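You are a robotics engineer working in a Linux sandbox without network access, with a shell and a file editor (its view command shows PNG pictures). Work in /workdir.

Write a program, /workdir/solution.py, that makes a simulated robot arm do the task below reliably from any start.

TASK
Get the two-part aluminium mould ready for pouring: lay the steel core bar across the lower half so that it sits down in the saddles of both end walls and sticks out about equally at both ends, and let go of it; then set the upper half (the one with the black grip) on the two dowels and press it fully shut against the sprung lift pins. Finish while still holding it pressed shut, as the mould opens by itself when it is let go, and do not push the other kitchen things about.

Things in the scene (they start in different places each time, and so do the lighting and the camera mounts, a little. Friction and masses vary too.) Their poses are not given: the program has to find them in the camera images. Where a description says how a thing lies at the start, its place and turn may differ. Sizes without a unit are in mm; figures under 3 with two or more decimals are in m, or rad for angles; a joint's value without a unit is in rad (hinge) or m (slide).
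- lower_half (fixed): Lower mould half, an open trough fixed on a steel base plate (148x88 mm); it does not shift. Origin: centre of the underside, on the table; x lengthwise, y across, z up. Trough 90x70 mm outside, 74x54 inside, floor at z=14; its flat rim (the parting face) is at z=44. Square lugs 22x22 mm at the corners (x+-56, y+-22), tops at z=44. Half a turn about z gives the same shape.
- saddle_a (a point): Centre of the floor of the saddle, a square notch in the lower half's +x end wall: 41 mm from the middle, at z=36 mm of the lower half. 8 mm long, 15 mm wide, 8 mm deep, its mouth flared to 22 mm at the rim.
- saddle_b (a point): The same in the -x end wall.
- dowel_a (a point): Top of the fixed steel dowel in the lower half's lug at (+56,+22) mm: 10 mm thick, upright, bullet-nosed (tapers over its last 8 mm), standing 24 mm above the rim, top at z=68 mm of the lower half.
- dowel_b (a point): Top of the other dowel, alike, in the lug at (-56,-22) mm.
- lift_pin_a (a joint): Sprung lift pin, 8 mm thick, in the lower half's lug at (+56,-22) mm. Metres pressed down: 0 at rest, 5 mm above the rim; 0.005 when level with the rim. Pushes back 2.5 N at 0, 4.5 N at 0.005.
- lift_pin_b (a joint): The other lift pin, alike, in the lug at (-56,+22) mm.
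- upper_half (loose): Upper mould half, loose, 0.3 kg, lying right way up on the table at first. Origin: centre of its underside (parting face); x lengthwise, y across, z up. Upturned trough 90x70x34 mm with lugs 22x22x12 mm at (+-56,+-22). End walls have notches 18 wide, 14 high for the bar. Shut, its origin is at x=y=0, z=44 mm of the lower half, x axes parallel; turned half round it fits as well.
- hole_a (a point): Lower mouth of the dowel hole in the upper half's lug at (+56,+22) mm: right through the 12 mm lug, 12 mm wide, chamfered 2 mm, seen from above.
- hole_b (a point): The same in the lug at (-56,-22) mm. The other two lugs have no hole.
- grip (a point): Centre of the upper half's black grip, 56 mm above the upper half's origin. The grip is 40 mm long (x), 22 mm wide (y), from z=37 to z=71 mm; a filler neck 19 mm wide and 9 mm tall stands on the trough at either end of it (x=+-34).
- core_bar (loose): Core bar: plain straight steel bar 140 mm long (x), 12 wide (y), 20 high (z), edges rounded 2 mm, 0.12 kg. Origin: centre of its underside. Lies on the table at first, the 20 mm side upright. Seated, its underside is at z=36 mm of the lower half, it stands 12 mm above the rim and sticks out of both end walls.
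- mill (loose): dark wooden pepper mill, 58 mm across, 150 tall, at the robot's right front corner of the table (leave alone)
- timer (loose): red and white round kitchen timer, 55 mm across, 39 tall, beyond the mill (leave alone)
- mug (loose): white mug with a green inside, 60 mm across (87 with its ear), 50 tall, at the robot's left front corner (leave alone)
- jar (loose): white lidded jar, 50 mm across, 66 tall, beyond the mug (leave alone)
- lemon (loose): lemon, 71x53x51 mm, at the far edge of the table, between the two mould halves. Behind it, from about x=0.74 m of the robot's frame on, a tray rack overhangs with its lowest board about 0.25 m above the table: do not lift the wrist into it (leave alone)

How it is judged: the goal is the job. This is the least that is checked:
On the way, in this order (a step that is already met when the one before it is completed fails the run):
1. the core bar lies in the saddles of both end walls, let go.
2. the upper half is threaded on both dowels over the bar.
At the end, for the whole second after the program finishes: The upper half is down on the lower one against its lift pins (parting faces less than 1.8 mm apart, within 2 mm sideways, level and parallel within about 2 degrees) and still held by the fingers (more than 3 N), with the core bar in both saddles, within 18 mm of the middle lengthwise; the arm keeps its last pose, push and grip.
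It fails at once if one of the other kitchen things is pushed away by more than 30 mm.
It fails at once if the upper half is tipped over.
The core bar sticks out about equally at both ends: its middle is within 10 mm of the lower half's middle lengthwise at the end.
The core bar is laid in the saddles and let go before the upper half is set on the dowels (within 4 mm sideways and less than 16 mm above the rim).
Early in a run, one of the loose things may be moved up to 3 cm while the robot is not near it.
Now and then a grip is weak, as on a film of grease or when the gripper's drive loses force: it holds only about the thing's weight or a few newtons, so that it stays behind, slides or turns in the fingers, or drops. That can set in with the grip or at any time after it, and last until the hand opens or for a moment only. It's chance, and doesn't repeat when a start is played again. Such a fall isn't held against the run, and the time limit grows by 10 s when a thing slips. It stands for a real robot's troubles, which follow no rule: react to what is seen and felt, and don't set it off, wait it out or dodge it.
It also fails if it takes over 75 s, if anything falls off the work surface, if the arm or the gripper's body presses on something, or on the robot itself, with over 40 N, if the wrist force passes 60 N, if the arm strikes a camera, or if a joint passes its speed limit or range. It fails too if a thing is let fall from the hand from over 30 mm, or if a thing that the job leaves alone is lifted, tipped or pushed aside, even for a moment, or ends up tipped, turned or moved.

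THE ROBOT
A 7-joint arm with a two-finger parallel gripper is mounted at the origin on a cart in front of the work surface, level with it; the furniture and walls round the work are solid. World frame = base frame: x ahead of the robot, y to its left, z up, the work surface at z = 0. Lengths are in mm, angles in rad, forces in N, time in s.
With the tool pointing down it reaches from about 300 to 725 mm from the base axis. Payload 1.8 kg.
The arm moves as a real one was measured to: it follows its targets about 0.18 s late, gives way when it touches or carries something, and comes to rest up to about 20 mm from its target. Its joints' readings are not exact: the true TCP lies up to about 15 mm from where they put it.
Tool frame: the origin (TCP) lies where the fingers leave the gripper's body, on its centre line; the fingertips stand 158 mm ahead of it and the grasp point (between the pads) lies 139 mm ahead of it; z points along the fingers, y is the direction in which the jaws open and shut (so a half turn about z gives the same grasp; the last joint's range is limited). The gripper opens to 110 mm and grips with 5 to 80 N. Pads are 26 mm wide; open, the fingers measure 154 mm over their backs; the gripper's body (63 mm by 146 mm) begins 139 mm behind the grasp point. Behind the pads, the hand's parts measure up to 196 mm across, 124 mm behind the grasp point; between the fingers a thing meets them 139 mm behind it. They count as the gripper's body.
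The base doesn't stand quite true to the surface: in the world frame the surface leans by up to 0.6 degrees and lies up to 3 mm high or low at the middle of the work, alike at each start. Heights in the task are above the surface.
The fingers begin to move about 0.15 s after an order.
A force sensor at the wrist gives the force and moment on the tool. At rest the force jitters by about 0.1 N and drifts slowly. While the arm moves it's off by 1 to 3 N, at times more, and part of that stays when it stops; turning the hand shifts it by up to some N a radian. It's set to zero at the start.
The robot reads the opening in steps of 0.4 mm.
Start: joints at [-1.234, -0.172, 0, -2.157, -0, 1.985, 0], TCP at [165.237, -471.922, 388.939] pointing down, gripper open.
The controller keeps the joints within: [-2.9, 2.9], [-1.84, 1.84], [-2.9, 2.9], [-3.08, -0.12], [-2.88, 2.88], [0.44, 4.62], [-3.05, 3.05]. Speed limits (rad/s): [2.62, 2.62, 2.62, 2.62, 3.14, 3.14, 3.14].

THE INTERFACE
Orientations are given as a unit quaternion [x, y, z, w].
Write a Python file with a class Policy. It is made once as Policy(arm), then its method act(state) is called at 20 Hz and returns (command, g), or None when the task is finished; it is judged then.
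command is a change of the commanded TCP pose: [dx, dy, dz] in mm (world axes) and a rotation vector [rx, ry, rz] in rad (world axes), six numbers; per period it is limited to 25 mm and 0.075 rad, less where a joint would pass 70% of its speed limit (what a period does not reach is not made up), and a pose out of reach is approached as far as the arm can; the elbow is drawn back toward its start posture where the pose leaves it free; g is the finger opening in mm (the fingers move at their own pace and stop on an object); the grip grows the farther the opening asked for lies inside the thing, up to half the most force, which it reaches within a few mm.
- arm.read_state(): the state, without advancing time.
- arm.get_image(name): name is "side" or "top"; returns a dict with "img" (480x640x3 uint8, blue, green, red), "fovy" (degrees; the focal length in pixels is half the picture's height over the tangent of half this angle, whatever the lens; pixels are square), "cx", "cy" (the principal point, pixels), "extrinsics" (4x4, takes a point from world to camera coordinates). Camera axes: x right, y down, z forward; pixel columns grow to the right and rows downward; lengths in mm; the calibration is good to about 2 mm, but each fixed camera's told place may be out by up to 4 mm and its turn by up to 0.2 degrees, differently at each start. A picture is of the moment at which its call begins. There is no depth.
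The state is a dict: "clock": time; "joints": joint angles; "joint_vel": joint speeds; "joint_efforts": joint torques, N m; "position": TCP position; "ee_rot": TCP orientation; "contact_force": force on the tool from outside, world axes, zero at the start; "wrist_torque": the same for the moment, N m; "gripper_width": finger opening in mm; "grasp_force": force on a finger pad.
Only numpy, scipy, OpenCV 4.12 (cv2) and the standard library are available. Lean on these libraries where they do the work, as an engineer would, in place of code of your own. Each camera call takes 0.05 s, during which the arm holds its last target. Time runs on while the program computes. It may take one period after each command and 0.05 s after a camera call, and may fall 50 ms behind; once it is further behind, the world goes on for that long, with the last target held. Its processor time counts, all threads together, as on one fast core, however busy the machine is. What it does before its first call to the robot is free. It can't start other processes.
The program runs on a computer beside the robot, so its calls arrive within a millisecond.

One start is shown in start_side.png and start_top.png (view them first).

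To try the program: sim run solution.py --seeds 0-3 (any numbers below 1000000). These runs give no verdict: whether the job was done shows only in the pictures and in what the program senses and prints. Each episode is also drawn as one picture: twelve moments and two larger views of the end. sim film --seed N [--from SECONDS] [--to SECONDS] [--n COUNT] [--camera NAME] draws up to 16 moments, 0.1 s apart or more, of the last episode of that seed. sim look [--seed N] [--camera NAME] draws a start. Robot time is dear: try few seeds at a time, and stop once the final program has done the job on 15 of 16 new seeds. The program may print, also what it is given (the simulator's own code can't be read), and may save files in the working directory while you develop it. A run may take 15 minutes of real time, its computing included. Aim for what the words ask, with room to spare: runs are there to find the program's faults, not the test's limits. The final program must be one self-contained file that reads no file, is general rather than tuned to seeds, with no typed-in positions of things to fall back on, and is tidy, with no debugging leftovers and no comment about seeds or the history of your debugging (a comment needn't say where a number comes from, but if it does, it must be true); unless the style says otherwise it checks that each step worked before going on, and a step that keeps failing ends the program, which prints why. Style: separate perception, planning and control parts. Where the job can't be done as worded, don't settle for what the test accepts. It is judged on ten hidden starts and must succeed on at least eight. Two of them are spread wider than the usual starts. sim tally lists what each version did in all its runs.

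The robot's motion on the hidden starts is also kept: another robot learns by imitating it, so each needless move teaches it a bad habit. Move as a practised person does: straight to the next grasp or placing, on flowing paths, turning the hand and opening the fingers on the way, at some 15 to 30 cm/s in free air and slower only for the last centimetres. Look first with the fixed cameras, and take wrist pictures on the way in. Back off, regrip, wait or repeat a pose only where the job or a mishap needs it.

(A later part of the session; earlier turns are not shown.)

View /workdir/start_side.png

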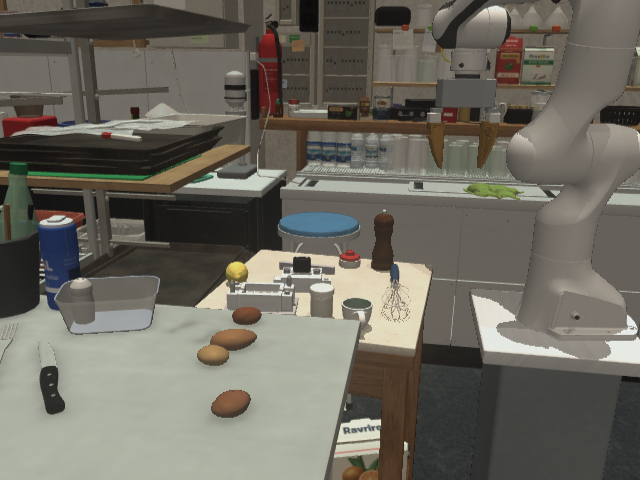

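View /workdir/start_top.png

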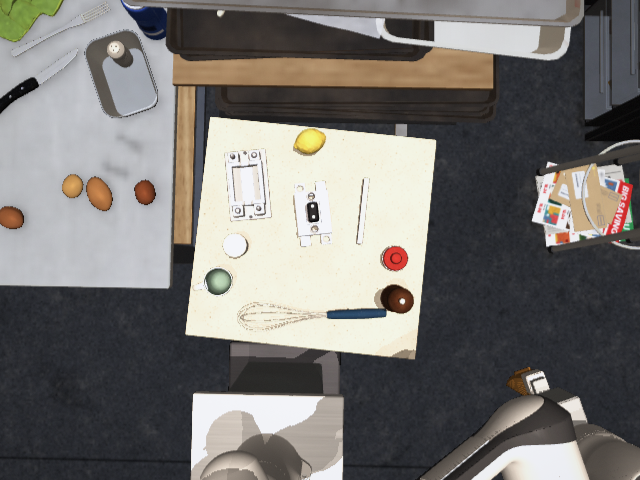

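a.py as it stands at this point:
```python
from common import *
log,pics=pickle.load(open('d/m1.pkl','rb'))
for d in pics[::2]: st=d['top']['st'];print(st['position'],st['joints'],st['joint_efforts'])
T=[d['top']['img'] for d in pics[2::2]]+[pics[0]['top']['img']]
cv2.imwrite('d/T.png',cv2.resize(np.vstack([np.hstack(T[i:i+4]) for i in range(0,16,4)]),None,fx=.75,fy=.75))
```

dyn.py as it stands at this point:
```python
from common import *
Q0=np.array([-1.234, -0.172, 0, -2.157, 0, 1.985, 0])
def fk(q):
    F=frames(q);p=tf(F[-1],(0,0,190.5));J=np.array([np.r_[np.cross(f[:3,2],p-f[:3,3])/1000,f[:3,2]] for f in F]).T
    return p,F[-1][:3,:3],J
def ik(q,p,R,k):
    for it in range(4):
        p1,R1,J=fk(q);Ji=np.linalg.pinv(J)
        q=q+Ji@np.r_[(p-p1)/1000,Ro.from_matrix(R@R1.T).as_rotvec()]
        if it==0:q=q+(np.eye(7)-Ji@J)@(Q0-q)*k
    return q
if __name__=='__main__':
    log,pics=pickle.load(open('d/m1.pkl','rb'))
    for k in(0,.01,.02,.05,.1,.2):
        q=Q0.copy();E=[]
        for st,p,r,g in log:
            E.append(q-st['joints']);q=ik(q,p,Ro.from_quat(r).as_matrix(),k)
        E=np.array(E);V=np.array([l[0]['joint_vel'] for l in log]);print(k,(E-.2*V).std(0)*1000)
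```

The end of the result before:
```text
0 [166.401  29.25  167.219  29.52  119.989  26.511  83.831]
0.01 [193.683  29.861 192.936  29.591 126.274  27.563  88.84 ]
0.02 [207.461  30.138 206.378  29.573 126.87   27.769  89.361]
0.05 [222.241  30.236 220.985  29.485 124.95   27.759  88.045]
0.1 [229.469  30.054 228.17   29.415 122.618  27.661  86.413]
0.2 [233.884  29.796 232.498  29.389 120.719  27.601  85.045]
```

```bash
cd /workdir; sed -i 's/@(Q0-q)\*k/@((Q0-q)*np.array([0,0,1,0,0,0,0]))*k/; s/for k in(0,.01,.02,.05,.1,.2)/for k in(.05,.1,.13,.16,.2,.25,.3,.5)/' dyn.py; python3 dyn.py
```

```text
0.05 [32.246 24.266 33.122 29.447 14.104 23.633 20.016]
0.1 [65.122 24.198 67.802 29.434 18.291 23.646 21.474]
0.13 [73.911 24.195 76.931 29.436 19.821 23.659 22.141]
0.16 [79.597 24.197 82.831 29.439 20.914 23.671 22.677]
0.2 [84.609 24.199 88.037 29.443 21.986 23.685 23.248]
0.25 [88.639 24.202 92.232 29.447 22.95  23.701 23.799]
0.3 [91.313 24.204 95.023 29.451 23.655 23.713 24.221]
0.5 [ 96.551  24.21  100.502  29.462  25.211  23.748  25.2  ]
```

```bash
cd /workdir; sed -i 's/for k in(.05,.1,.13,.16,.2,.25,.3,.5)/for k in(0,.01,.02,.025,.03,.04)/' dyn.py; python3 dyn.py; cat > a.py <<'E'
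from dyn import *
log,pics=pickle.load(open('d/m1.pkl','rb'))
q=Q0.copy()
for i,(st,p,r,g) in enumerate(log[:330]):
    if i%3==0: print('%.2f'%st['clock'],((q-st['joints'])*1000).round().astype(int),(st['joint_vel']*1000).round().astype(int))
    q=ik(q,p,Ro.from_quat(r).as_matrix(),.025)
E
python3 a.py
```

```text
0 [166.401  29.25  167.219  29.52  119.989  26.511  83.831]
0.01 [78.966 24.964 82.798 29.488 48.183 23.848 35.819]
0.02 [39.306 24.562 40.854 29.494 25.767 23.726 24.117]
0.025 [24.321 24.475 24.569 29.484 20.243 23.694 21.927]
0.03 [14.903 24.41  13.805 29.474 16.82  23.67  20.772]
0.04 [19.876 24.32  19.557 29.457 14.071 23.643 19.983]
0.10 [  0 -10   0  -1   0   0   0] [ 1  0 -1 -1 -1 -2  0]
0.25 [ 3  2  3 -1  1 13 -2] [ 0  4 -1  0 -1  0 -1]
0.40 [11 31  8 -2  1 45 -8] [15 67 27  0  1 49 -1]
0.55 [ 16  56  11   2   2  65 -16] [ 64 205  58  -8   0 240   0]
0.70 [ 15  67  11  10   1  66 -24] [ 89 326  70   0  -1 327 -15]
0.95 [  5  30   3  21  -1  20 -23] [ 71 314  47   1   0 280 -33]
1.10 [  5  27   3  28  -3  19 -24] [ 27 160  12  29   1 113 -49]
1.25 [  3  15   1  24  -3   8 -18] [ 31 108   7  47   0  74 -31]
1.40 [  1   3  -1  17  -3   3 -16] [13 47 -1 32 -1  5 -5]
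1.55 [  2   0  -2  15  -3   3 -15] [ 3  0  1  8  0  1 -3]
1.80 [  3   0  -3  13  -3   3 -15] [ 1  1  1  0 -1 -1 -1]
1.95 [  9 -10   1  10  -2  -4 -29] [ 10   0   0  -1   3   0 -39]
2.10 [ 18 -35  13   2  -1 -22 -54] [  80    1    3   20   -1    0 -187]
2.25 [ 25 -64  24  -6   1 -49 -75] [ 126  -73   86   -1    2   -2 -298]
2.40 [ 29 -78  27  -6   5 -71 -91] [ 179 -184  128    0    0 -171 -368]
2.55 [ 28 -74  25  -1   9 -73 -99] [ 210 -249  131    0    2 -238 -402]
2.80 [  4 -36  11   7  13 -46 -59] [ 184 -197   87   16    1 -185 -281]
2.95 [  7 -28  11  16  15 -51 -70] [  84  -90   22    5   -1  -90 -257]
3.10 [  4 -23   9  17  16 -46 -47] [ 102  -39    7   37    1  -87 -201]
3.25 [ -5 -19   4  12  15 -37 -30] [ 65 -17  -1  20  -1 -26 -40]
3.40 [ -5 -18   0  11  15 -36 -25] [  3  -1  -1   0   0  -4 -18]
3.55 [  0 -18  -4  11  14 -35 -23] [ 1  1 -2 -1  2 -2 -5]
3.80 [  2 -18  -1  10  14 -34 -24] [ 15   0 -13  -1   1   1  -4]
3.95 [ 15 -17   9   6  15 -29 -29] [ 65   2   0   1   1   2 -48]
4.10 [ 23 -13  26   2  16 -20 -35] [197   1  -3  -2   1   1 -73]
4.25 [ 22  -3  42   2  17 -10 -41] [232   4  88  -2   0   2 -84]
4.40 [ 22  10  46   8  16   0 -47] [258  42 146   1   1   1 -94]
4.55 [ 20  23  45  21  13   9 -50] [ 269   77  148    1    0    0 -114]
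4.70 [ 15  34  43  37   8  11 -49] [ 260  113  126   34    2   56 -123]
4.95 [ -9  24  31  35   3   5 -41] [116 104  41  75  -1  13 -58]
5.10 [ -4  25  32  36  -1   5 -31] [ 126  102    6   90    1   15 -125]
5.25 [-13  13  25  26  -2   4 -21] [136  90   1  75   0  10 -26]
5.40 [-19   4  16  18  -2   4 -21] [45 39  1 30  0  2 -3]
5.55 [-15   1  10  15  -2   4 -19] [ 36   4 -51   4   0   0 -18]
5.80 [-20   1  19  15  -2   4 -15] [ 53   0 -60   3   1  -1  -2]
5.95 [-15  13  18  19  -5  11 -10] [ 40   0 -33   1  -1   2   0]
6.10 [-11  42  21  32 -12  25   3] [ 74  67 -43  13   2  79   0]
6.25 [ -8  70  24  48 -23  32  21] [ 94 195 -33  57   1 155   0]
6.40 [ -6  87  25  63 -34  32  41] [109 315 -29 119 -29 193   6]
6.55 [ -5  90  25  72 -39  27  52] [121 385 -32 182 -61 188  97]
6.80 [-18  44  28  50 -35   5  42] [110 356 -37 216 -44 113  82]
6.95 [-15  39  25  47 -37   8  44] [ 58 197 -28 144 -20  41  34]
7.10 [-17  27  25  37 -35   6  41] [ 74 148 -50 118  -7  35  30]
7.25 [-21   9  27  22 -33   3  37] [ 63  81 -51  67   1   7   6]
7.40 [-24   2  28  16 -30   3  36] [ 41  13 -45  16  -1  -1   0]
7.55 [-25   2  29  14 -28   3  34] [ 37   1 -42   9   0   1   0]
7.80 [-26   6  34  20 -27   1  28] [ 18  -1 -16   0   0   0  -1]
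7.95 [-20  25  38  47 -31  -9   5] [ 42  18 -11  43  -1   2   0]
8.10 [-15  49  45  80 -38 -25 -29] [ 104   99    0  155  -12    0 -101]
8.25 [-18  68  53 109 -45 -47 -47] [ 145  192   -1  275  -34    2 -242]
8.40 [-22  78  60 128 -49 -68 -54] [ 141  264   18  381  -47  -94 -308]
8.55 [-24  78  61 133 -51 -73 -52] [ 123  292   39  441  -50 -155 -317]
8.80 [-35  48  58  89 -49 -60 -29] [  62  181    6  257  -28  -74 -135]
8.95 [-32  42  56  83 -47 -57 -21] [  53  151   -2  246  -12 -105 -198]
9.10 [-34  23  50  52 -43 -45  -3] [ 46 103  -1 167   0 -55 -79]
9.25 [-34  12  44  37 -40 -41   1] [ 13  35   0  52  -1 -15 -24]
9.40 [-31   9  39  33 -36 -39   2] [ 22   3 -29   7  -1  -3 -15]
9.65 [-32   8  43  31 -33 -38   6] [ 21   0 -26   3  -2  -1  -4]
9.80 [-20  -3  38  14 -26 -31  55] [ 45  -2 -41   0   0   1  -1]
9.95 [ -3 -22  34 -16 -17 -20 132] [126   0 -70   0  15   0 352]
10.10 [  7 -46  32 -52 -12  -5 182] [228   1 -81 -15  46   0 708]
10.25 [ 11 -68  30 -81  -9   9 209] [ 293  -51  -89 -113   49    1  932]
10.40 [  9 -77  30 -92  -8  22 218] [ 313 -123  -88 -187   44    0 1038]
10.55 [  5 -73  32 -90  -7  31 210] [ 300 -154  -78 -205   41   19 1043]
10.80 [-25 -52  39 -63  -9  27 108] [ 178 -100  -32 -144    7   35  501]
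10.95 [-18 -49  37 -59  -9  27 125] [ 98 -57 -42 -91  22  36 525]
11.10 [-24 -45  38 -51  -9  24  82] [109 -41 -27 -71  10  28 416]
11.25 [-35 -40  39 -43  -9  21  40] [ 52 -20  -8 -33   8  11 137]
11.40 [-36 -39  37 -40  -9  20  30] [  0  -7 -12  -8  10   0  10]
11.55 [-34 -38  38 -40  -9  20  29] [  0   0 -16  -1   3   0  -1]
11.80 [-30 -39  40 -41  -9  20  28] [ 0 -2 -1  1  0  0  0]
11.95 [-18 -43  47 -47 -12  22  22] [ 42  -7   0 -11   0   7  -2]
12.10 [-10 -46  60 -51 -18  23  13] [132 -18  20 -36  -2  15  -2]
12.25 [ -6 -45  67 -50 -26  22   3] [173 -28 101 -45  -1  16  -2]
12.40 [ -5 -41  68 -44 -34  20  -9] [209 -23 126 -35   2   8  -5]
12.55 [ -6 -34  66 -35 -40  17 -16] [216  -5 123  -2 -39   0 -56]
12.70 [ -9 -26  63 -23 -41  13 -18] [211   1 108  -2 -48   2 -72]
12.95 [-29 -17  53 -11 -37   8 -16] [108   0  30  -1 -26  -1 -32]
13.10 [-24 -10  53  -1 -36   5 -10] [ 81  -2  25  -2 -14   0 -97]
13.25 [-31  -9  47   1 -34   4  -3] [103   1   2  -1   0   0 -29]
13.40 [-37 -10  41   1 -31   4  -3] [36  0 -2  0 -1 -1 -7]
13.55 [-34 -10  36   1 -28   4  -2] [  0  -2  -9   3   0   0 -18]
13.80 [-30 -10  35   1 -26   4   0] [ 10  -1 -22  -1  -2   2 -11]
13.95 [-29 -24  35 -21 -23  12 -11] [ 14   1 -13   1   0   0 -24]
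14.10 [-31 -61  40 -77 -20  32 -30] [  24   -5    0  -13    0    4 -122]
14.25 [ -35 -104   46 -136  -15   49  -48] [  38 -136    0 -258    0  117 -220]
14.40 [ -41 -132   54 -169   -8   55  -61] [  52 -296   -2 -470    0  165 -288]
14.55 [ -46 -142   61 -179    1   57  -71] [  53 -397   13 -583    0  173 -330]
14.70 [ -47 -139   63 -171   12   55  -76] [  44 -437   39 -612    2  165 -333]
14.95 [-51 -87  58 -96  16  35 -44] [  59 -377   19 -501   39  114 -246]
15.10 [-48 -83  57 -91  22  35 -57] [  31 -222    1 -278   19   72 -186]
15.25 [-44 -73  53 -76  22  30 -45] [  38 -182    1 -253   29   67 -177]
15.40 [-44 -51  47 -46  20  22 -29] [  35 -124    0 -160    7   35  -58]
15.55 [-42 -39  41 -31  20  19 -25] [ 13 -44  -1 -43   0  10  -9]
15.70 [-37 -36  36 -29  20  18 -24] [ 14   1 -15   0   2   5  -6]
15.95 [-39 -37  37 -30  20  18 -22] [ 17  -2 -21   0   2   0   0]
16.10 [-42 -46  28 -41  21  20  -1] [ 15  -1 -40  -9  20   6   1]
16.25 [-52 -61  21 -57  19  22  40] [   0  -41 -126  -68   44   19   26]
16.40 [-68 -73  24 -69  18  24  71] [  -3  -97 -198 -131    8   26  270]
16.55 [-81 -77  26 -73  18  24  84] [-106 -140 -161 -173    0   29  379]
16.70 [-84 -75  26 -70  18  24  89] [-162 -154 -158 -182   -1   27  410]
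16.85 [-82 -69  28 -63  16  23  88] [-183 -143 -149 -165    0   22  406]
17.10 [-61 -51  42 -42  14  20  52] [-124  -85  -79  -94    2   13  146]
17.25 [-64 -48  37 -40  12  19  56] [-75 -47 -37 -56  -1  11 279]
17.40 [-58 -44  39 -35  12  18  33] [-93 -33 -39 -44   2   9 164]
17.55 [-46 -41  44 -30  12  17  20] [-56 -16  -5 -19   0   2  35]
17.70 [-44 -39  44 -29  12  17  15] [ 2 -3  1 -4  2  2 23]
17.85 [-44 -39  44 -29  12  17  14] [ 3 -2  2  1 -2 -1  4]
18.10 [-45 -32  43 -20  12  15   3] [-1  0 -1  1  0  1  0]
18.25 [-48   1  37  18  12   8 -45] [-5 -1  2  0  0 29 -2]
```

```bash
cd /workdir; which gcc cc clang; cat > idn.py <<'E'
from dyn import *
from scipy.optimize import least_squares
def greg(q):
    F=frames(q);Y=np.zeros((7,28))
    for l in range(7):
        for j in range(l+1):
            z=F[j][:3,2];a=np.cross([0,0,9.81],z)
            Y[j,4*l]=a@(F[l][:3,3]-F[j][:3,3])/1000;Y[j,4*l+1:4*l+4]=a@F[l][:3,:3]
    return Y
if __name__=='__main__':
  log,pics=pickle.load(open('d/m1.pkl','rb'))
  Q=np.array([l[0]['joints'] for l in log]);V=np.array([l[0]['joint_vel'] for l in log]);Tq=np.array([l[0]['joint_efforts'] for l in log]);t=np.array([l[0]['clock'] for l in log])
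  Y=np.array([greg(q) for q in Q]);q=Q0.copy();QT=[]
  for st,p,r,g in log:
    QT.append(q);q=ik(q,p,Ro.from_quat(r).as_matrix(),.033)
  QT=np.array(QT);ok=np.r_[False,False,(np.diff(t)[1:]<.06)&(np.diff(t)[:-1]<.06)]
  dQ=np.r_[np.zeros((1,7)),np.diff(QT,axis=0)]
  for j in range(7):
    A=np.c_[QT[:,j]-Q[:,j],-V[:,j],-dQ[:,j],np.tanh(V[:,j]/.01),np.ones(len(Q)),Y[:,j]][ok];x=np.linalg.lstsq(A,Tq[ok,j],rcond=1e-4)[0]
    print(j,x[:4],(A@x-Tq[ok,j]).std())
  for i in range(0,75):print('%.2f'%t[i],(QT[i]-Q[i])*1000,V[i],Tq[i])
E
python3 idn.py
```

```text
0 [  7.734   2.539 -66.454   0.589] 0.547450770156071
1 [33.356  6.506 -1.85   0.404] 0.5077226683159514
2 [  11.797    4.033 -125.133    0.542] 0.4510696767072606
3 [21.646  3.604 24.531  0.52 ] 0.4458325648466077
4 [30.481  3.244 33.224  0.223] 0.171631554771718
5 [25.426  2.337 39.631  0.131] 0.2197290742166706
6 [13.773  1.65  15.315  0.174] 0.09793101936304213
0.10 [  0.001 -10.483  -0.032  -0.692   0.     -0.445  -0.   ] [ 0.001  0.    -0.001 -0.001 -0.001 -0.002  0.   ] [ -0.264 -28.802  -0.475  25.967   0.761   2.845  -0.062]
0.15 [ 0.383 -8.781  0.313 -0.538  0.065  1.097 -0.274] [-0.002 -0.001 -0.     0.001 -0.     0.     0.001] [ -0.251 -28.802  -0.464  25.957   0.752   2.826  -0.035]
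0.20 [ 1.502 -4.613  1.297 -0.86   0.239  5.581 -1.042] [ 0.001  0.001 -0.001 -0.001  0.001 -0.002  0.   ] [ -0.175 -28.667  -0.412  25.908   0.734   2.831  -0.076]
0.25 [ 3.254  2.015  2.832 -1.271  0.498 12.648 -2.27 ] [ 0.     0.004 -0.001  0.    -0.001  0.    -0.001] [  0.012 -28.277  -0.185  25.683   0.75    2.954  -0.098]
0.30 [ 5.575 10.606  4.755 -1.667  0.801 21.925 -3.88 ] [ 0.001  0.012  0.004  0.002  0.     0.    -0.002] [  0.397 -27.743   0.183  25.412   0.761   3.094  -0.175]
0.35 [ 8.34  20.411  6.626 -1.9    1.121 33.055 -5.844] [ 0.002  0.033  0.015  0.002 -0.     0.001  0.002] [  0.759 -27.257   0.462  25.189   0.78    3.364  -0.202]
0.40 [11.112 30.631  8.251 -1.837  1.406 44.639 -8.088] [ 0.015  0.067  0.027 -0.     0.001  0.049 -0.001] [  0.968 -26.86    0.658  24.843   0.817   3.492  -0.25 ]
0.45 [ 13.413  40.401   9.584  -1.359   1.636  54.163 -10.563] [ 0.034  0.111  0.039  0.003 -0.001  0.121  0.   ] [  1.019 -26.572   0.724  24.529   0.824   3.464  -0.317]
0.50 [ 15.078  49.106  10.537  -0.297   1.761  60.928 -13.21 ] [ 0.051  0.16   0.046 -0.003 -0.001  0.187  0.001] [  1.005 -26.635   0.673  24.307   0.81    3.404  -0.368]
0.55 [ 16.094  56.375  11.057   1.503   1.77   65.107 -15.972] [ 0.064  0.205  0.058 -0.008  0.     0.24  -0.   ] [  0.853 -26.994   0.562  24.27    0.819   3.36   -0.364]
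0.60 [ 16.535  61.932  11.152   3.942   1.635  67.102 -18.787] [ 0.076  0.256  0.064 -0.007 -0.     0.276 -0.   ] [  0.699 -27.587   0.411  24.308   0.78    3.372  -0.411]
0.65 [ 16.495  65.618  10.874   6.753   1.368  67.306 -21.599] [ 0.086  0.296  0.067  0.002  0.002  0.304 -0.001] [  0.535 -28.352   0.242  24.477   0.74    3.392  -0.46 ]
0.70 [ 16.076  67.464  10.281   9.875   0.965  65.772 -24.031] [ 0.089  0.326  0.07  -0.    -0.001  0.327 -0.015] [  0.364 -29.259   0.094  24.723   0.703   3.377  -0.471]
0.75 [ 15.393  67.621   9.467  13.367   0.439  62.547 -25.699] [ 0.09   0.345  0.07   0.001  0.001  0.334 -0.026] [  0.204 -30.246  -0.028  25.065   0.688   3.379  -0.454]
0.80 [ 14.517  66.208   8.486  17.066  -0.156  57.882 -26.656] [ 0.087  0.353  0.065  0.001  0.     0.341 -0.036] [  0.073 -31.209  -0.149  25.406   0.615   3.367  -0.462]
0.95 [  5.491  29.539   1.89   20.792  -0.803  20.313 -22.723] [ 0.071  0.314  0.047  0.001  0.     0.28  -0.033] [ -0.615 -34.835  -0.67   26.91    0.502   3.315  -0.393]
1.00 [  5.285  28.23    1.617  24.119  -1.43   18.127 -23.709] [ 0.055  0.26   0.032  0.011 -0.     0.185 -0.01 ] [ -0.96  -36.366  -0.938  27.533   0.508   3.391  -0.43 ]
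1.05 [  5.594  27.727   1.579  26.44   -1.998  18.545 -24.655] [ 0.036  0.199  0.02   0.024  0.001  0.121 -0.026] [ -0.549 -36.255  -0.517  27.398   0.453   3.495  -0.478]
1.10 [  6.117  27.143   1.54   27.643  -2.441  18.524 -23.946] [ 0.027  0.16   0.012  0.029  0.001  0.113 -0.049] [ -0.114 -35.521  -0.109  26.937   0.447   3.503  -0.474]
1.15 [  6.343  25.044   1.178  27.537  -2.722  16.586 -22.095] [ 0.028  0.137  0.01   0.04  -0.002  0.11  -0.053] [  0.106 -35.08    0.134  26.532   0.437   3.419  -0.44 ]
1.20 [  5.951  20.389   0.343  26.01   -2.788  12.73  -19.889] [ 0.028  0.124  0.009  0.047 -0.001  0.095 -0.044] [  0.163 -34.95    0.208  26.259   0.433   3.365  -0.438]
1.25 [  5.118  14.551  -0.688  23.692  -2.744   8.494 -18.025] [ 0.031  0.108  0.007  0.047  0.     0.074 -0.031] [  0.038 -35.204   0.114  26.195   0.434   3.346  -0.415]
1.30 [  4.224   9.509  -1.513  21.385  -2.697   5.504 -16.929] [ 0.029  0.091  0.003  0.047  0.002  0.045 -0.017] [ -0.132 -35.537  -0.024  26.175   0.412   3.356  -0.422]
1.35 [  3.491   5.509  -2.151  19.263  -2.651   3.837 -16.411] [ 0.022  0.07  -0.     0.039 -0.001  0.022 -0.006] [ -0.199 -35.744  -0.129  26.172   0.401   3.392  -0.43 ]
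1.40 [  3.161   2.67   -2.77   17.495  -2.606   3.168 -16.151] [ 0.013  0.047 -0.001  0.032 -0.001  0.005 -0.005] [ -0.201 -35.785  -0.174  26.155   0.398   3.391  -0.463]
1.45 [  3.229   0.939  -3.38   16.134  -2.567   3.087 -15.946] [ 0.008  0.024  0.     0.023 -0.001  0.    -0.006] [ -0.14  -35.698  -0.155  26.082   0.4     3.347  -0.443]
1.50 [  3.609   0.143  -3.981  15.234  -2.524   3.09  -15.728] [ 0.002  0.009  0.     0.015  0.    -0.    -0.006] [ -0.04  -35.495  -0.183  26.001   0.392   3.32   -0.451]
1.55 [  4.175   0.027  -4.575  14.718  -2.479   3.087 -15.503] [ 0.003  0.     0.001  0.008 -0.     0.001 -0.003] [ -0.015 -35.373  -0.17   25.964   0.401   3.304  -0.454]
1.60 [  4.749   0.021  -5.155  14.215  -2.439   3.09  -15.353] [ 0.     0.002  0.001  0.008  0.001 -0.    -0.002] [  0.015 -35.318  -0.222  25.888   0.406   3.3    -0.424]
1.65 [  5.312   0.026  -5.727  13.784  -2.401   3.087 -15.265] [ 0.001  0.     0.     0.006  0.001 -0.001 -0.001] [  0.061 -35.295  -0.258  25.859   0.38    3.284  -0.431]
1.80 [  5.84    0.024  -6.287  13.217  -2.357   3.086 -15.155] [ 0.001  0.001  0.001  0.    -0.001 -0.001 -0.001] [  0.086 -35.296  -0.325  25.916   0.427   3.283  -0.473]
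1.85 [  6.933  -1.168  -6.195  12.811  -2.315   2.298 -16.996] [-0.001 -0.    -0.001 -0.001 -0.    -0.    -0.004] [  0.108 -35.334  -0.337  25.896   0.382   3.29   -0.436]
1.90 [  9.085  -4.579  -4.893  11.695  -2.259   0.012 -22.171] [ 0.003  0.002  0.001 -0.     0.001 -0.002 -0.008] [  0.218 -35.377  -0.254  25.905   0.389   3.271  -0.464]
1.95 [ 12.09   -9.95   -2.512   9.972  -2.163  -3.672 -29.587] [ 0.01  -0.    -0.    -0.001  0.003 -0.    -0.039] [  0.523 -35.692   0.054  25.983   0.429   3.219  -0.481]
2.00 [ 15.512 -17.046   0.814   7.723  -2.005  -8.644 -37.838] [ 0.024 -0.    -0.002  0.005 -0.001 -0.    -0.087] [  0.86  -36.136   0.498  26.084   0.419   3.148  -0.475]
2.05 [ 18.819 -25.56    4.946   4.999  -1.75  -14.807 -46.081] [ 0.049 -0.    -0.001  0.01   0.001 -0.    -0.137] [  1.192 -36.794   0.998  26.127   0.46    3.01   -0.5  ]
2.10 [ 21.571 -35.217   9.698   1.889  -1.352 -22.063 -53.971] [ 0.08   0.001  0.003  0.02  -0.001 -0.    -0.187] [  1.493 -37.538   1.528  26.201   0.48    2.844  -0.515]
2.15 [ 23.968 -45.495  14.287  -1.358  -0.802 -30.325 -61.4  ] [ 0.097 -0.012  0.029  0.018  0.001  0.001 -0.229] [  1.66  -38.237   1.794  26.279   0.517   2.63   -0.49 ]
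2.20 [ 26.429 -55.34   17.833  -3.986  -0.094 -39.454 -68.389] [ 0.111 -0.041  0.058  0.01   0.    -0.002 -0.267] [  1.739 -38.715   1.861  26.403   0.552   2.354  -0.484]
2.25 [ 28.833 -63.874  20.195  -5.586   0.795 -49.366 -74.945] [ 0.126 -0.073  0.086 -0.001  0.002 -0.002 -0.298] [  1.684 -38.883   1.796  26.386   0.609   2.025  -0.474]
2.30 [ 30.928 -70.851  21.537  -6.498   1.84  -59.302 -80.997] [ 0.144 -0.106  0.105  0.002 -0.001 -0.036 -0.323] [  1.558 -38.859   1.595  26.346   0.631   1.777  -0.49 ]
2.35 [ 32.587 -75.759  22.072  -6.761   3.017 -66.574 -86.406] [ 0.162 -0.148  0.118  0.002 -0.    -0.113 -0.346] [  1.306 -38.683   1.351  26.423   0.683   1.787  -0.506]
2.40 [ 33.748 -78.419  21.98   -6.32    4.308 -70.746 -91.004] [ 0.179 -0.184  0.128  0.     0.    -0.171 -0.368] [  1.061 -38.274   1.042  26.479   0.748   1.861  -0.475]
2.45 [ 34.422 -78.884  21.391  -5.174   5.672 -72.664 -94.642] [ 0.193 -0.213  0.134  0.     0.001 -0.209 -0.381] [  0.808 -37.671   0.803  26.462   0.812   1.864  -0.504]
2.50 [ 34.639 -77.352  20.413  -3.348   7.055 -73.118 -97.181] [ 0.201 -0.236  0.134 -0.     0.001 -0.228 -0.395] [  0.574 -36.959   0.525  26.491   0.902   1.877  -0.497]
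2.55 [ 34.411 -74.139  19.153  -0.915   8.435 -72.636 -98.523] [ 0.21  -0.249  0.131  0.     0.002 -0.238 -0.402] [  0.341 -36.164   0.258  26.439   0.939   1.847  -0.496]
2.60 [ 33.762 -69.598  17.644   2.019   9.764 -71.529 -98.596] [ 0.211 -0.253  0.125 -0.001 -0.    -0.238 -0.406] [  0.125 -35.36    0.045  26.497   1.024   1.876  -0.47 ]
2.65 [ 32.692 -64.086  15.92    5.263  10.99  -69.945 -97.373] [ 0.213 -0.251  0.118  0.    -0.    -0.235 -0.399] [ -0.002 -34.644  -0.198  26.502   1.084   1.879  -0.494]
2.80 [ 11.044 -36.206   3.999   6.996  12.112 -46.292 -58.384] [ 0.184 -0.197  0.087  0.016  0.001 -0.185 -0.281] [ -1.544 -32.232  -1.798  26.175   1.223   1.94   -0.293]
2.85 [ 11.234 -32.423   3.3    10.055  13.063 -47.29  -63.278] [ 0.14  -0.163  0.066  0.     0.002 -0.117 -0.152] [ -2.342 -31.272  -2.63   25.829   1.142   1.897  -0.366]
2.90 [ 13.004 -29.632   2.932  13.342  13.843 -49.69  -69.663] [ 0.096 -0.121  0.041  0.001  0.    -0.089 -0.166] [ -1.311 -31.41   -1.736  26.09    1.135   1.851  -0.547]
2.95 [ 15.173 -27.732   2.913  16.162  14.424 -51.434 -69.602] [ 0.084 -0.09   0.022  0.005 -0.001 -0.09  -0.257] [ -0.263 -31.972  -0.759  26.668   1.248   1.867  -0.493]
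3.00 [ 16.407 -26.262   2.742  17.899  14.792 -51.379 -64.043] [ 0.088 -0.064  0.014  0.018  0.    -0.096 -0.277] [  0.348 -32.354  -0.205  27.007   1.313   1.927  -0.442]
3.05 [ 16.023 -24.862   1.903  18.14   14.926 -49.406 -55.622] [ 0.096 -0.049  0.008  0.031  0.001 -0.096 -0.25 ] [  0.489 -32.535  -0.065  27.079   1.396   1.938  -0.435]
3.10 [ 13.81  -23.192   0.109  16.881  14.815 -45.77  -45.83 ] [ 0.102 -0.039  0.007  0.037  0.001 -0.087 -0.201] [  0.313 -32.551  -0.262  27.05    1.403   1.955  -0.44 ]
3.15 [ 10.639 -21.482  -2.093  14.919  14.581 -41.78  -37.148] [ 0.101 -0.03   0.003  0.038 -0.001 -0.07  -0.137] [ -0.102 -32.397  -0.68   26.912   1.369   1.926  -0.399]
3.20 [  7.714 -20.118  -4.006  13.184  14.35  -38.8   -31.624] [ 0.09  -0.024  0.001  0.03   0.    -0.047 -0.079] [ -0.461 -32.223  -1.105  26.757   1.343   1.911  -0.395]
3.25 [  5.764 -19.1    -5.863  11.961  14.122 -36.948 -28.573] [ 0.065 -0.017 -0.001  0.02  -0.001 -0.026 -0.04 ] [ -0.623 -32.119  -1.401  26.739   1.267   1.904  -0.414]
3.30 [  5.04  -18.429  -7.691  11.264  13.9   -35.985 -26.794] [ 0.04  -0.01  -0.001  0.008 -0.001 -0.014 -0.025] [ -0.55  -32.124  -1.485  26.794   1.25    1.895  -0.424]
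3.35 [  5.454 -18.125  -9.484  10.983  13.68  -35.631 -25.484] [ 0.02  -0.001 -0.002  0.003  0.    -0.002 -0.021] [ -0.365 -32.238  -1.553  26.884   1.242   1.904  -0.465]
3.40 [  6.739 -18.086 -11.257  10.954  13.463 -35.585 -24.344] [ 0.003 -0.001 -0.001 -0.     0.    -0.004 -0.018] [ -0.146 -32.314  -1.524  26.942   1.222   1.956  -0.427]
3.45 [  8.493 -18.064 -12.994  10.945  13.244 -35.387 -23.336] [ 0.     0.001 -0.001 -0.001  0.    -0.002 -0.014] [  0.031 -32.287  -1.591  26.944   1.204   1.919  -0.436]
3.50 [ 10.272 -18.039 -14.654  10.949  13.035 -35.315 -22.59 ] [ 0.001  0.002 -0.001  0.002  0.001 -0.004 -0.008] [  0.09  -32.33   -1.67   26.958   1.213   1.939  -0.435]
3.55 [ 12.013 -18.022 -16.276  10.948  12.832 -35.286 -22.083] [ 0.001  0.001 -0.002 -0.001  0.002 -0.002 -0.005] [  0.209 -32.285  -1.69   26.953   1.2     1.92   -0.442]
3.70 [ 11.121 -18.    -14.989  10.945  12.626 -35.221 -21.469] [ 0.025  0.001 -0.03  -0.    -0.    -0.002 -0.002] [  0.237 -32.329  -1.607  26.946   1.171   1.925  -0.439]
3.75 [ 12.411 -17.973 -14.744  10.682  12.51  -34.919 -21.774] [ 0.017 -0.001 -0.019 -0.003  0.    -0.     0.001] [  0.239 -32.318  -1.566  26.937   1.175   1.952  -0.454]
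3.80 [ 15.451 -17.881 -13.624   9.927  12.545 -34.078 -23.003] [ 0.015 -0.    -0.013 -0.001  0.001  0.001 -0.004] [  0.375 -32.307  -1.484  26.927   1.182   1.941  -0.443]
3.85 [ 19.562 -17.707 -11.363   8.782  12.723 -32.739 -24.742] [ 0.027 -0.    -0.015  0.    -0.002 -0.001 -0.015] [  0.686 -32.277  -1.165  26.863   1.19    1.943  -0.445]
3.90 [ 24.182 -17.37   -8.054   7.368  13.006 -30.953 -26.522] [ 0.044  0.    -0.012 -0.     0.001  0.001 -0.032] [  1.126 -32.201  -0.766  26.755   1.21    1.944  -0.461]
3.95 [ 28.963 -16.773  -4.184   5.817  13.377 -28.78  -28.196] [ 0.065  0.002  0.     0.001  0.001  0.002 -0.048] [  1.516 -32.073  -0.345  26.608   1.26    1.978  -0.456]
4.00 [ 33.193 -15.826   0.23    4.284  13.812 -26.261 -29.878] [ 0.106  0.001 -0.001 -0.001 -0.001 -0.001 -0.058] [  1.688 -31.872   0.086  26.385   1.301   1.998  -0.487]
4.05 [ 36.15  -14.443   5.391   2.92   14.257 -23.449 -31.631] [ 0.153 -0.002 -0.002  0.001 -0.    -0.    -0.066] [  1.795 -31.672   0.486  26.18    1.34    1.99   -0.482]
4.10 [ 37.648 -12.524  11.177   1.851  14.695 -20.407 -33.511] [ 0.197  0.001 -0.003 -0.002  0.001  0.001 -0.073] [  1.799 -31.381   0.877  25.966   1.401   2.04   -0.454]
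4.15 [ 37.799  -9.992  17.31    1.227  15.075 -17.192 -35.468] [ 0.23  -0.     0.012 -0.002  0.001  0.001 -0.078] [  1.737 -31.112   1.208  25.735   1.399   2.112  -0.47 ]
4.20 [ 37.749  -6.799  22.493   1.15   15.366 -13.851 -37.494] [ 0.233 -0.     0.05   0.     0.001  0.001 -0.082] [  1.657 -30.731   1.241  25.527   1.468   2.146  -0.469]
which: no gcc in (/usr/local/sbin:/usr/local/bin:/usr/sbin:/usr/bin:/sbin:/bin)
which: no cc in (/usr/local/sbin:/usr/local/bin:/usr/sbin:/usr/bin:/sbin:/bin)
which: no clang in (/usr/local/sbin:/usr/local/bin:/usr/sbin:/usr/bin:/sbin:/bin)
```

```bash
cd /workdir; cat > idn2.py <<'E'
from idn import *
log,pics=pickle.load(open('d/m1.pkl','rb'))
Q=np.array([l[0]['joints'] for l in log]);V=np.array([l[0]['joint_vel'] for l in log]);Tq=np.array([l[0]['joint_efforts'] for l in log]);t=np.array([l[0]['clock'] for l in log])
Y=np.array([greg(q) for q in Q]);q=Q0.copy();QT=[]
for st,p,r,g in log:
    QT.append(q);q=ik(q,p,Ro.from_quat(r).as_matrix(),.033)
QT=np.array(QT);dt=np.diff(t);ok=np.r_[False,False,False,(dt[2:]<.06)&(dt[1:-1]<.06)&(dt[:-2]<.06)]
dQ=np.r_[np.zeros((1,7)),np.diff(QT,axis=0)];dQ2=np.roll(dQ,1,0)
J=np.array([fk(q)[2] for q in Q]);Z=np.array([fk(q)[1][:,2] for q in Q]);Nn=np.array([np.linalg.svd(j)[2][-1] for j in J])
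def model(x):
    Jf=J.copy();Jf[:,:3]+=np.cross(J[:,3:],(Z*x[20])[:,:,None],axis=1)
    K=np.diag(x[:7])+np.einsum('nij,i,nik->njk',Jf,np.repeat(x[7:9],3),Jf);D=np.diag(x[9:16])+np.einsum('nij,i,nik->njk',Jf,np.repeat(x[16:18],3),Jf)
    r=Tq-np.einsum('njk,nk->nj',K,QT-Q-x[18]*dQ-x[19]*dQ2)+np.einsum('njk,nk->nj',D,V)
    u=np.einsum('njk,nk->nj',K,Nn);u/=np.linalg.norm(u,axis=1)[:,None];P=np.eye(7)-u[:,:,None]*u[:,None]
    A=np.einsum('njk,nkl->njl',P,np.concatenate([Y,np.tile(np.eye(7),(len(Y),1,1))],2))[ok].reshape(-1,35);b=np.einsum('njk,nk->nj',P,r)[ok].ravel()
    th=np.linalg.lstsq(A,b,rcond=1e-5)[0];model.th=th
    return b-A@th
x0=np.r_[40,30,50,25,35,25,10,400,15,4,6,5,5,3,2,1,37,2,.3,0,-.083]
print(model(x0).reshape(-1,7).std(0))
r=least_squares(model,x0,x_scale=abs(x0)+.1);print(r.x,r.fun.reshape(-1,7).std(0),model.th[28:])
E
python3 idn2.py
```

```text
[1.051 0.677 0.825 0.594 0.474 0.387 0.374]
[ 38.36   31.17   53.219  25.969  32.888  25.202  10.357 402.376  14.618   3.826   6.777   6.528   5.394   2.66    1.839   0.926  34.344   1.833   0.969   0.382  -0.075] [0.108 0.061 0.072 0.042 0.05  0.028 0.026] [-0.109 -0.795 -0.258  1.517  0.03   0.07  -0.049]
```

```bash
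cd /workdir; cat > armsim.py <<'E'
from dyn import *
KQ=np.array([40,30,50,25,35,25,10.]);DQ=np.array([4,6,5,5,3,2,1.]);KX=np.repeat([400,15.],3);DX=np.repeat([37,2.],3)
MS=[2.93,2.94,2.24,2.62,2.33,1.82,.63];CM=np.array([(0,-18,-39),(3,-74,9),(41,-5,-29),(-46,63,-8),(-2,29,-97),(60,-41,-10),(4,9,90)])
def mats(q,hand):
    F=frames(q);M=np.zeros((7,7));Z=np.array([f[:3,2] for f in F]);O=np.array([f[:3,3] for f in F])
    for l,m,c,I in list(zip(range(7),MS,CM,[.02,.03,.02,.03,.03,.005,.001]))+[(6,hand,(0,0,170),.003)]:
        Jv=np.cross(Z[:l+1],tf(F[l],c)-O[:l+1])/1000;M[:l+1,:l+1]+=m*Jv@Jv.T+I*Z[:l+1]@Z[:l+1].T
    J=np.r_[np.cross(Z,tf(F[6],(0,0,107))-O).T/1000,Z.T]
    return M,np.diag(KQ)+J.T*KX@J,np.diag(DQ)+J.T*DX@J,J
class Sim:
    def __init__(s,P):
        s.P=P;s.q=np.array([-1.234,-.1615,0,-2.1563,0,1.9854,0]);s.v=np.zeros(7);s.qt=Q0.copy();s.hist=[Q0.copy()]*4;s.F=np.zeros(3)
    def step(s,p=None,R=None,qt=None):
        P=s.P
        if p is not None:s.qt=ik(s.qt,p,R,P[31])
        if qt is not None:s.qt=qt
        s.hist=s.hist[1:]+[s.qt];M,K,D,J=mats(s.q,P[28]);M=M+np.diag(P[14:21]);D=D+np.diag(P[21:28]);h=.005
        A=np.linalg.inv(M+h*D);dA=np.diag(A);lam=getattr(s,'lam',np.zeros(7));H=np.array(s.hist);ext=J[:3].T@s.F
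        for i in range(10):
            u=2+(i+.5)/10-P[29]/.05;k=int(np.floor(u));qt=H[k]+(H[min(k+1,3)]-H[k])*(u-k)
            v=A@(M@s.v+h*(K@(qt-s.q)+P[7:14]+ext+lam))
            for it in range(3):
                new=np.clip(lam-.7*v/(h*dA),-P[:7],P[:7]);v=v+h*A@(new-lam);lam=new
            s.v=v;s.q=s.q+h*v
        s.lam=lam
P0=np.r_[.7,1,.8,1.2,.5,.7,.45, 0,.8,0,-1,0,0,0, .2,.2,.2,.2,.07,.07,.07, np.full(7,.2),1.2,.04,0,.033]
if __name__=='__main__':
    from scipy.optimize import least_squares
    from multiprocessing import Pool
    log,pics=pickle.load(open('d/m1.pkl','rb'));log=log[:400]
    def res(P):
        s=Sim(P);E=[];t=log[0][0]['clock']
        for st,p,r,g in log:
            while t<st['clock']-.01:s.step();t+=.05
            a,R,_=fk(s.q);E.append(np.r_[a-st['position'],Ro.from_matrix(R@tool(st)[:3,:3].T).as_rotvec()*200,(s.q-st['joints'])*30]);s.step(p,Ro.from_quat(r).as_matrix());t+=.05
        res.E=np.array(E);return np.r_[res.E.ravel(),(P-P0)/sc*2]
    sc=np.r_[[.3]*7,[.5]*7,[.05]*7,[.3]*7,.5,.02,1,.005]
    res(P0);print(res.E.std(0));P=P0.copy()
    for it in range(5):
        with Pool(4) as pl:Rs=pl.map(res,[P]+[P+np.eye(32)[i]*sc*.1 for i in range(32)])
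        Jm=(np.array(Rs[1:])-Rs[0]).T*10;P=P-np.linalg.lstsq(Jm,Rs[0],rcond=None)[0]*sc*.8;P[29]=max(P[29],.001);res(P);print(res.E.std(0))
    print(P[:28].reshape(4,7),P[28:]);np.save('d/P.npy',P)
E
OMP_NUM_THREADS=1 timeout 900 python3 armsim.py
```

```text
[1.748 2.098 1.726 0.914 0.516 1.064 0.263 0.176 0.284 0.156 0.22  0.105 0.168]
[0.565 0.443 0.762 0.29  0.138 0.217 0.157 0.073 0.181 0.063 0.082 0.031 0.06 ]
[0.46  0.395 0.686 0.159 0.118 0.076 0.149 0.069 0.17  0.056 0.054 0.03  0.04 ]
[0.457 0.422 0.68  0.147 0.124 0.078 0.15  0.07  0.17  0.056 0.05  0.031 0.037]
[0.457 0.429 0.68  0.146 0.126 0.08  0.15  0.07  0.17  0.056 0.05  0.031 0.036]
[0.457 0.43  0.68  0.147 0.126 0.081 0.15  0.07  0.17  0.056 0.05  0.031 0.036]
[[ 0.74   1.173  0.6    1.026  0.715  0.733  0.44 ]
 [ 0.2    2.447 -0.041 -1.127 -0.058 -0.022 -0.05 ]
 [ 0.195  0.273  0.197  0.168  0.069  0.06   0.042]
 [ 0.201  0.639  0.182  0.125  0.201  0.174 -0.061]] [1.018 0.066 0.    0.038]
```

```bash
cd /workdir; cat > tune.py <<'E'
from armsim import *
from multiprocessing import Pool
PP=np.load('d/P.npy')
def prof(t,T,Tr):
    Tr=min(Tr,T/2)
    def I(u):
        u=max(u,0)/Tr
        return Tr*(u**3-u**4/2 if u<1 else u-.5)
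    t=min(max(t,0),T);return (I(t)-I(t-(T-Tr)))/(T-Tr)
def scenario(seed):
    r=np.random.default_rng(seed);pts=[np.array([r.uniform(480,650),r.uniform(-250,120),z,r.uniform(-.4,.4)]) for z in(6,42,40,84)]
    x=np.array([165.5,-472.6,226,-1.234]);x0=x.copy();mv=[];t=0;win=[]
    for i,p in enumerate(pts):
        H=[226,95,95,125][i];d=p-x;T=np.hypot(*d[:2])/270+.5
        if i:mv.append((t,.7,np.array([0,0,H-x[2],0])));t+=.45
        mv.append((t,T,d*[1,1,0,1]));t+=T-(.45 if i else .9)
        Td=(H-p[2]-15)/220+.5;mv.append((t,Td,np.array([0,0,p[2]+15-H,0])));t+=Td-.3
        mv.append((t,.8,np.array([0,0,-15,0])));win.append((t+.2,t+1.2));t+=1.4;x=p
    return (lambda t:x0+sum(d*prof(t-a,T,.5) for a,T,d in mv)),t,win
def Rz(y): c,s=np.cos(y),np.sin(y);return np.array([[c,s,0],[s,-c,0],[0,0,-1.]])
FR=np.array([.7,1.1,.6,1.0,.7,.72,.44])
def run(g,seed,dl=0,verbose=False):
    kp,kd,ki,ff,lag,kr,kir,q0,acc=g
    P=PP.copy();P[29]+=dl;s=Sim(P);ref,Tend,win=scenario(seed);I=np.zeros(6);fs=np.zeros(7);E=[];rng=np.random.default_rng(seed);t=0;dt=.05;U=[];V=[]
    while t<Tend:
        p,R,J=fk(s.q);tip=p+R[:,2]*158;Jt=J.copy();Jt[:3]+=np.cross(J[3:].T,R[:,2]*.158).T;Jt[:3]*=1000
        r=ref(t-lag);rv=(ref(t-lag+.025)-ref(t-lag-.025))/.05;six=lambda a:np.r_[a[:3],0,0,a[3]]
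        e=np.r_[r[:3]-tip,Ro.from_matrix(Rz(r[3])@R.T).as_rotvec()];ev=six(rv)-Jt@(s.v+rng.normal(0,.001,7))
        I+=e*dt*np.repeat([ki,kir],3);u=ref(t);Ji=np.linalg.pinv(Jt)
        fs=np.clip(fs+Ji@six(ref(t-.05)-ref(t-.05-dt))/(q0*.001),-1,1)
        M,K,D,_=mats(s.q,1);a=(ref(t)-2*ref(t-.1)+ref(t-.2))/.01
        o=(kp*e+kd*ev)*np.repeat([1,kr],3)+I+Jt@np.linalg.solve(K,ff*FR*fs+[0,-2.4,0,1.1,0,0,0])+acc*six(a)
        Rc=Ro.from_rotvec(o[3:]).as_matrix()@Rz(u[3]);s.step(u[:3]+o[:3]-Rc[:,2]*158,Rc);U.append(o);V.append(e)
        if any(a<t<b for a,b in win):E.append(e)
        if verbose:print('%.2f'%t,r.round(1),e[:3].round(1),(e[3:]*1000).round(),o[:3].round(1))
        t+=.05;dt=.05
        if rng.random()<.08:s.step();t+=.05;dt=.1
    return np.array(E),np.array(V),np.diff(np.array(U)[:,:3],2,axis=0)
def cost(g,pr=False):
    o=[run(g,sd,dl) for sd,dl in((0,0),(1,.015),(2,-.005),(3,.01))];E,V,U=[np.vstack([a[i] for a in o]) for i in range(3)]
    rms=lambda a:np.sqrt((a**2).mean(0))
    if pr:print(np.round(g,3),rms(E)*[1,1,1,1e3,1e3,1e3],abs(E).max(0)*[1,1,1,1e3,1e3,1e3],rms(V)[:3],rms(U))
    return float(np.nan_to_num(rms(E)@[1,1.5,.5,60,60,100]+.1*rms(V)[:3].sum()+.1*rms(U).sum(),nan=99))
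if __name__=='__main__':
    for g in ([0,0,0,0,.2,1,0,2,0],[0,0,2.5,0,.2,1,2.5,2,0],[0,0,2.5,.8,.2,1,2.5,2,0],[1,.12,5,0,.2,1,5,2,0],[1,.12,5,.8,.2,1,5,2,0]):print(cost(g,True))
    m=np.array([1,.12,5,.6,.2,.7,4,2,0.002]);sd=np.array([.4,.05,1.5,.2,.02,.3,1.5,.8,.004]);rng=np.random.default_rng(0)
    with Pool(4) as pl:
        for it in range(9):
            G=m+sd*rng.normal(size=(32,9));G[:,:8]=abs(G[:,:8]);c=np.array(pl.map(cost,G));b=G[c.argsort()[:8]];m=b.mean(0);sd=.6*b.std(0)+.4*sd
            print(cost(m,True))
E
OMP_NUM_THREADS=1 timeout 3000 python3 tune.py
```

```text
[0.  0.  0.  0.  0.2 1.  0.  2.  0. ] [ 6.244  1.997  4.918  8.585 13.413 15.653] [11.253  5.348 10.533 17.334 22.453 50.445] [8.183 5.719 7.144] [0.024 0.023 0.01 ]
16.693465157369182
[0.  0.  2.5 0.  0.2 1.  2.5 2.  0. ] [ 8.253  4.031  6.386  8.56  14.098 14.577] [21.92  14.622 18.462 32.561 38.466 47.282] [7.197 4.687 8.255] [0.435 0.321 0.596]
22.459294910571938
[0.  0.  2.5 0.8 0.2 1.  2.5 2.  0. ] [ 6.901  3.847  6.714  5.44   6.757 12.172] [20.174 13.497 20.589 14.968 19.536 27.99 ] [5.987 4.162 7.042] [1.663 0.77  1.068]
20.046565168103196
[1.   0.12 5.   0.   0.2  1.   5.   2.   0.  ] [3.693 2.591 2.869 3.893 6.749 7.471] [16.344 10.122 11.798 15.351 24.801 17.463] [3.999 3.12  5.126] [4.041 3.073 3.309]
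12.666256790767472
[1.   0.12 5.   0.8  0.2  1.   5.   2.   0.  ] [3.327 2.483 3.27  3.364 4.695 6.934] [15.485  9.713 11.246 11.218 18.342 15.552] [3.553 2.981 4.438] [4.174 3.133 3.083]
12.000661201101362
[0.688 0.109 4.931 0.648 0.206 0.675 3.726 1.802 0.004] [3.112 1.387 2.404 3.481 4.486 6.964] [10.116  6.121  7.838 10.487 16.399 29.73 ] [3.192 1.979 3.364] [2.1   1.472 1.681]
8.947021331315963
[0.744 0.101 4.673 0.612 0.225 0.69  3.199 1.884 0.007] [2.571 1.139 1.743 3.394 4.284 6.241] [ 7.048  3.955  6.411 10.248 14.74  43.926] [2.674 1.654 2.252] [1.929 1.3   1.323]
7.349092086832258
[0.693 0.105 4.115 0.618 0.235 0.649 2.748 1.556 0.007] [2.438 1.11  1.507 3.583 4.379 6.591] [ 6.05   4.462  5.145 10.55  12.964 47.311] [2.55  1.67  1.857] [2.019 1.335 1.352]
7.071493816966347
[0.705 0.113 4.163 0.669 0.235 0.692 2.433 1.961 0.007] [2.301 1.105 1.462 3.447 3.948 6.155] [ 6.149  4.374  5.168  9.778 10.843 43.34 ] [2.457 1.66  1.78 ] [2.156 1.453 1.403]
6.839316440016973
[0.72  0.116 4.572 0.702 0.24  0.655 2.305 2.499 0.007] [2.148 1.102 1.461 3.419 3.825 6.145] [ 5.655  4.726  5.18   9.731 10.018 43.303] [2.351 1.716 1.716] [2.177 1.502 1.449]
6.671919614481879
[0.69  0.114 4.088 0.764 0.243 0.702 2.499 2.192 0.006] [2.04  1.144 1.447 3.142 3.49  5.589] [ 5.587  4.84   4.85   8.979  9.568 40.119] [2.303 1.734 1.675] [2.287 1.539 1.461]
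6.536049112439716
[0.7   0.115 3.597 0.831 0.242 0.715 2.033 2.093 0.007] [1.912 1.147 1.328 2.903 3.015 5.561] [ 5.556  4.845  4.752  8.608  9.445 39.661] [2.266 1.767 1.588] [2.391 1.656 1.568]
6.330698038395376
[0.695 0.112 2.586 0.884 0.241 0.695 1.794 2.199 0.007] [1.707 1.2   1.21  2.753 2.72  5.574] [ 5.107  4.467  4.448  8.717  9.315 39.626] [2.234 1.797 1.491] [2.402 1.658 1.587]
6.114150564104931
[0.697 0.111 1.758 0.893 0.24  0.638 1.415 2.085 0.007] [1.465 1.257 1.152 2.649 2.605 5.671] [ 4.593  3.831  4.09   8.923  9.379 37.999] [2.23  1.831 1.444] [2.402 1.663 1.591]
5.92408077163347
```

```bash
cd /workdir; python3 - <<'E'
s=open('tune.py').read()
a=s.index("        r=ref(t-lag)");b=s.index("        Rc=Ro")
s=s[:a]+'''        r=ref(t);rv=(ref(t+.025)-ref(t-.025))/.05;six=lambda a:np.r_[a[:3],0,0,a[3]]
        e=np.r_[r[:3]-tip,Ro.from_matrix(Rz(r[3])@R.T).as_rotvec()];ev=six(rv)-Jt@(s.v+rng.normal(0,.001,7))
        I+=e*dt*np.repeat([ki,kir],3);u=ref(t+lag);Ji=np.linalg.pinv(Jt)
        qv=Ji@six(ref(t+lag+.05)-ref(t+lag-.05))/.1;qa=Ji@six(ref(t+lag+.05)+ref(t+lag-.05)-2*u)/.0025
        fs=np.clip(fs+(qv+acc*Ji@e)*dt/(q0*.001),-1,1)
        M,K,D,_=mats(s.q,1);M=M+np.diag([.2,.25,.2,.17,.07,.06,.04]);D=D+.2*np.eye(7)
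        o=(kp*e+kd*ev)*np.repeat([1,kr],3)+I+Jt@np.linalg.solve(K,ff*FR*fs+[0,-2.4,0,1.1,0,0,0]+D@qv+M@qa)
'''+s[b:]
s=s.replace("[0,0,0,0,.2,1,0,2,0],[0,0,2.5,0,.2,1,2.5,2,0],[0,0,2.5,.8,.2,1,2.5,2,0],[1,.12,5,0,.2,1,5,2,0],[1,.12,5,.8,.2,1,5,2,0]","[0,0,0,.9,.09,1,0,2,0],[0,0,2,.9,.09,1,2,2,0],[.7,.11,2,.9,.09,.7,2,2,0]")
s=s.replace("m=np.array([1,.12,5,.6,.2,.7,4,2,0.002]);sd=np.array([.4,.05,1.5,.2,.02,.3,1.5,.8,.004])","m=np.array([.7,.1,2.5,.85,.095,.7,2,2,1]);sd=np.array([.3,.03,1.,.15,.015,.3,1.,1,1])").replace("t=0;win=[]","t=.15;win=[]").replace("G[:,:8]=abs(G[:,:8])","G=abs(G)")
open('tune.py','w').write(s)
E
OMP_NUM_THREADS=1 timeout 3000 python3 tune.py
```

```text
[0.   0.   0.   0.9  0.09 1.   0.   2.   0.  ] [0.883 1.613 1.255 4.677 2.322 3.144] [ 1.901  4.3    3.778 19.694  5.07   5.733] [4.049 3.571 3.731] [1.971 1.301 2.474]
6.3737517159975265
[0.   0.   2.   0.9  0.09 1.   2.   2.   0.  ] [2.74  2.629 3.631 3.576 2.083 8.33 ] [ 7.825  9.938 12.427 11.837  7.04  27.627] [3.37  3.149 4.146] [1.927 1.29  2.45 ]
11.304539396678194
[0.7  0.11 2.   0.9  0.09 0.7  2.   2.   0.  ] [1.357 1.558 1.744 2.852 1.272 4.719] [ 3.495  4.684  4.808  8.839  3.436 13.313] [2.009 2.    2.4  ] [2.486 2.019 2.952]
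6.671438322806332
[0.569 0.108 3.103 0.899 0.113 0.641 1.71  1.833 1.378] [0.769 0.907 0.912 2.198 1.157 2.136] [2.212 3.479 3.914 8.455 4.217 8.464] [1.222 1.222 1.198] [2.349 1.812 2.548]
4.035781380397135
[0.607 0.095 3.071 0.881 0.124 0.706 1.578 1.86  1.905] [0.6   0.747 0.608 2.038 1.105 1.846] [1.911 2.697 3.161 7.944 3.1   8.485] [1.077 1.166 0.924] [2.236 1.661 2.453]
3.3493279213545764
[0.611 0.093 3.89  0.846 0.133 0.712 1.285 1.736 2.397] [0.503 0.661 0.528 1.948 1.204 2.065] [1.539 2.178 2.564 7.645 3.285 7.804] [1.073 1.273 0.943] [2.15  1.618 2.437]
3.10377245194525
[0.608 0.098 4.236 0.891 0.135 0.608 1.099 1.699 2.331] [0.463 0.64  0.528 1.98  1.086 2.318] [1.494 2.352 2.484 7.881 2.822 7.153] [1.052 1.308 0.995] [2.227 1.688 2.486]
3.0789542814449082
[0.596 0.106 4.267 0.878 0.134 0.536 0.907 1.646 2.072] [0.485 0.626 0.522 2.069 1.183 2.214] [1.582 2.342 2.548 8.263 3.032 6.549] [1.059 1.279 0.968] [2.256 1.727 2.469]
3.0769244236142925
[0.56  0.103 4.312 0.889 0.135 0.614 0.57  1.476 2.215] [0.477 0.623 0.508 2.028 1.119 1.852] [1.702 2.541 2.501 8.44  2.83  5.281] [1.06  1.292 0.977] [2.283 1.71  2.456]
3.0168654894437172
[0.56  0.104 4.256 0.903 0.135 0.586 0.321 1.408 2.19 ] [0.472 0.62  0.506 2.08  1.145 1.524] [1.661 2.32  2.511 9.021 2.975 4.396] [1.052 1.288 0.974] [2.335 1.728 2.44 ]
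2.9821152116677023
[0.537 0.103 3.95  0.912 0.136 0.533 0.22  1.472 2.341] [0.477 0.61  0.507 2.092 1.187 1.377] [1.521 2.025 2.436 9.382 2.966 4.103] [1.05  1.304 0.976] [2.31  1.696 2.404]
2.95494489995003
[0.535 0.1   4.01  0.908 0.136 0.559 0.212 1.687 2.368] [0.473 0.608 0.515 2.145 1.206 1.371] [1.451 2.168 2.42  9.401 2.86  4.26 ] [1.067 1.316 0.989] [2.246 1.63  2.435]
2.9499691255200395
```

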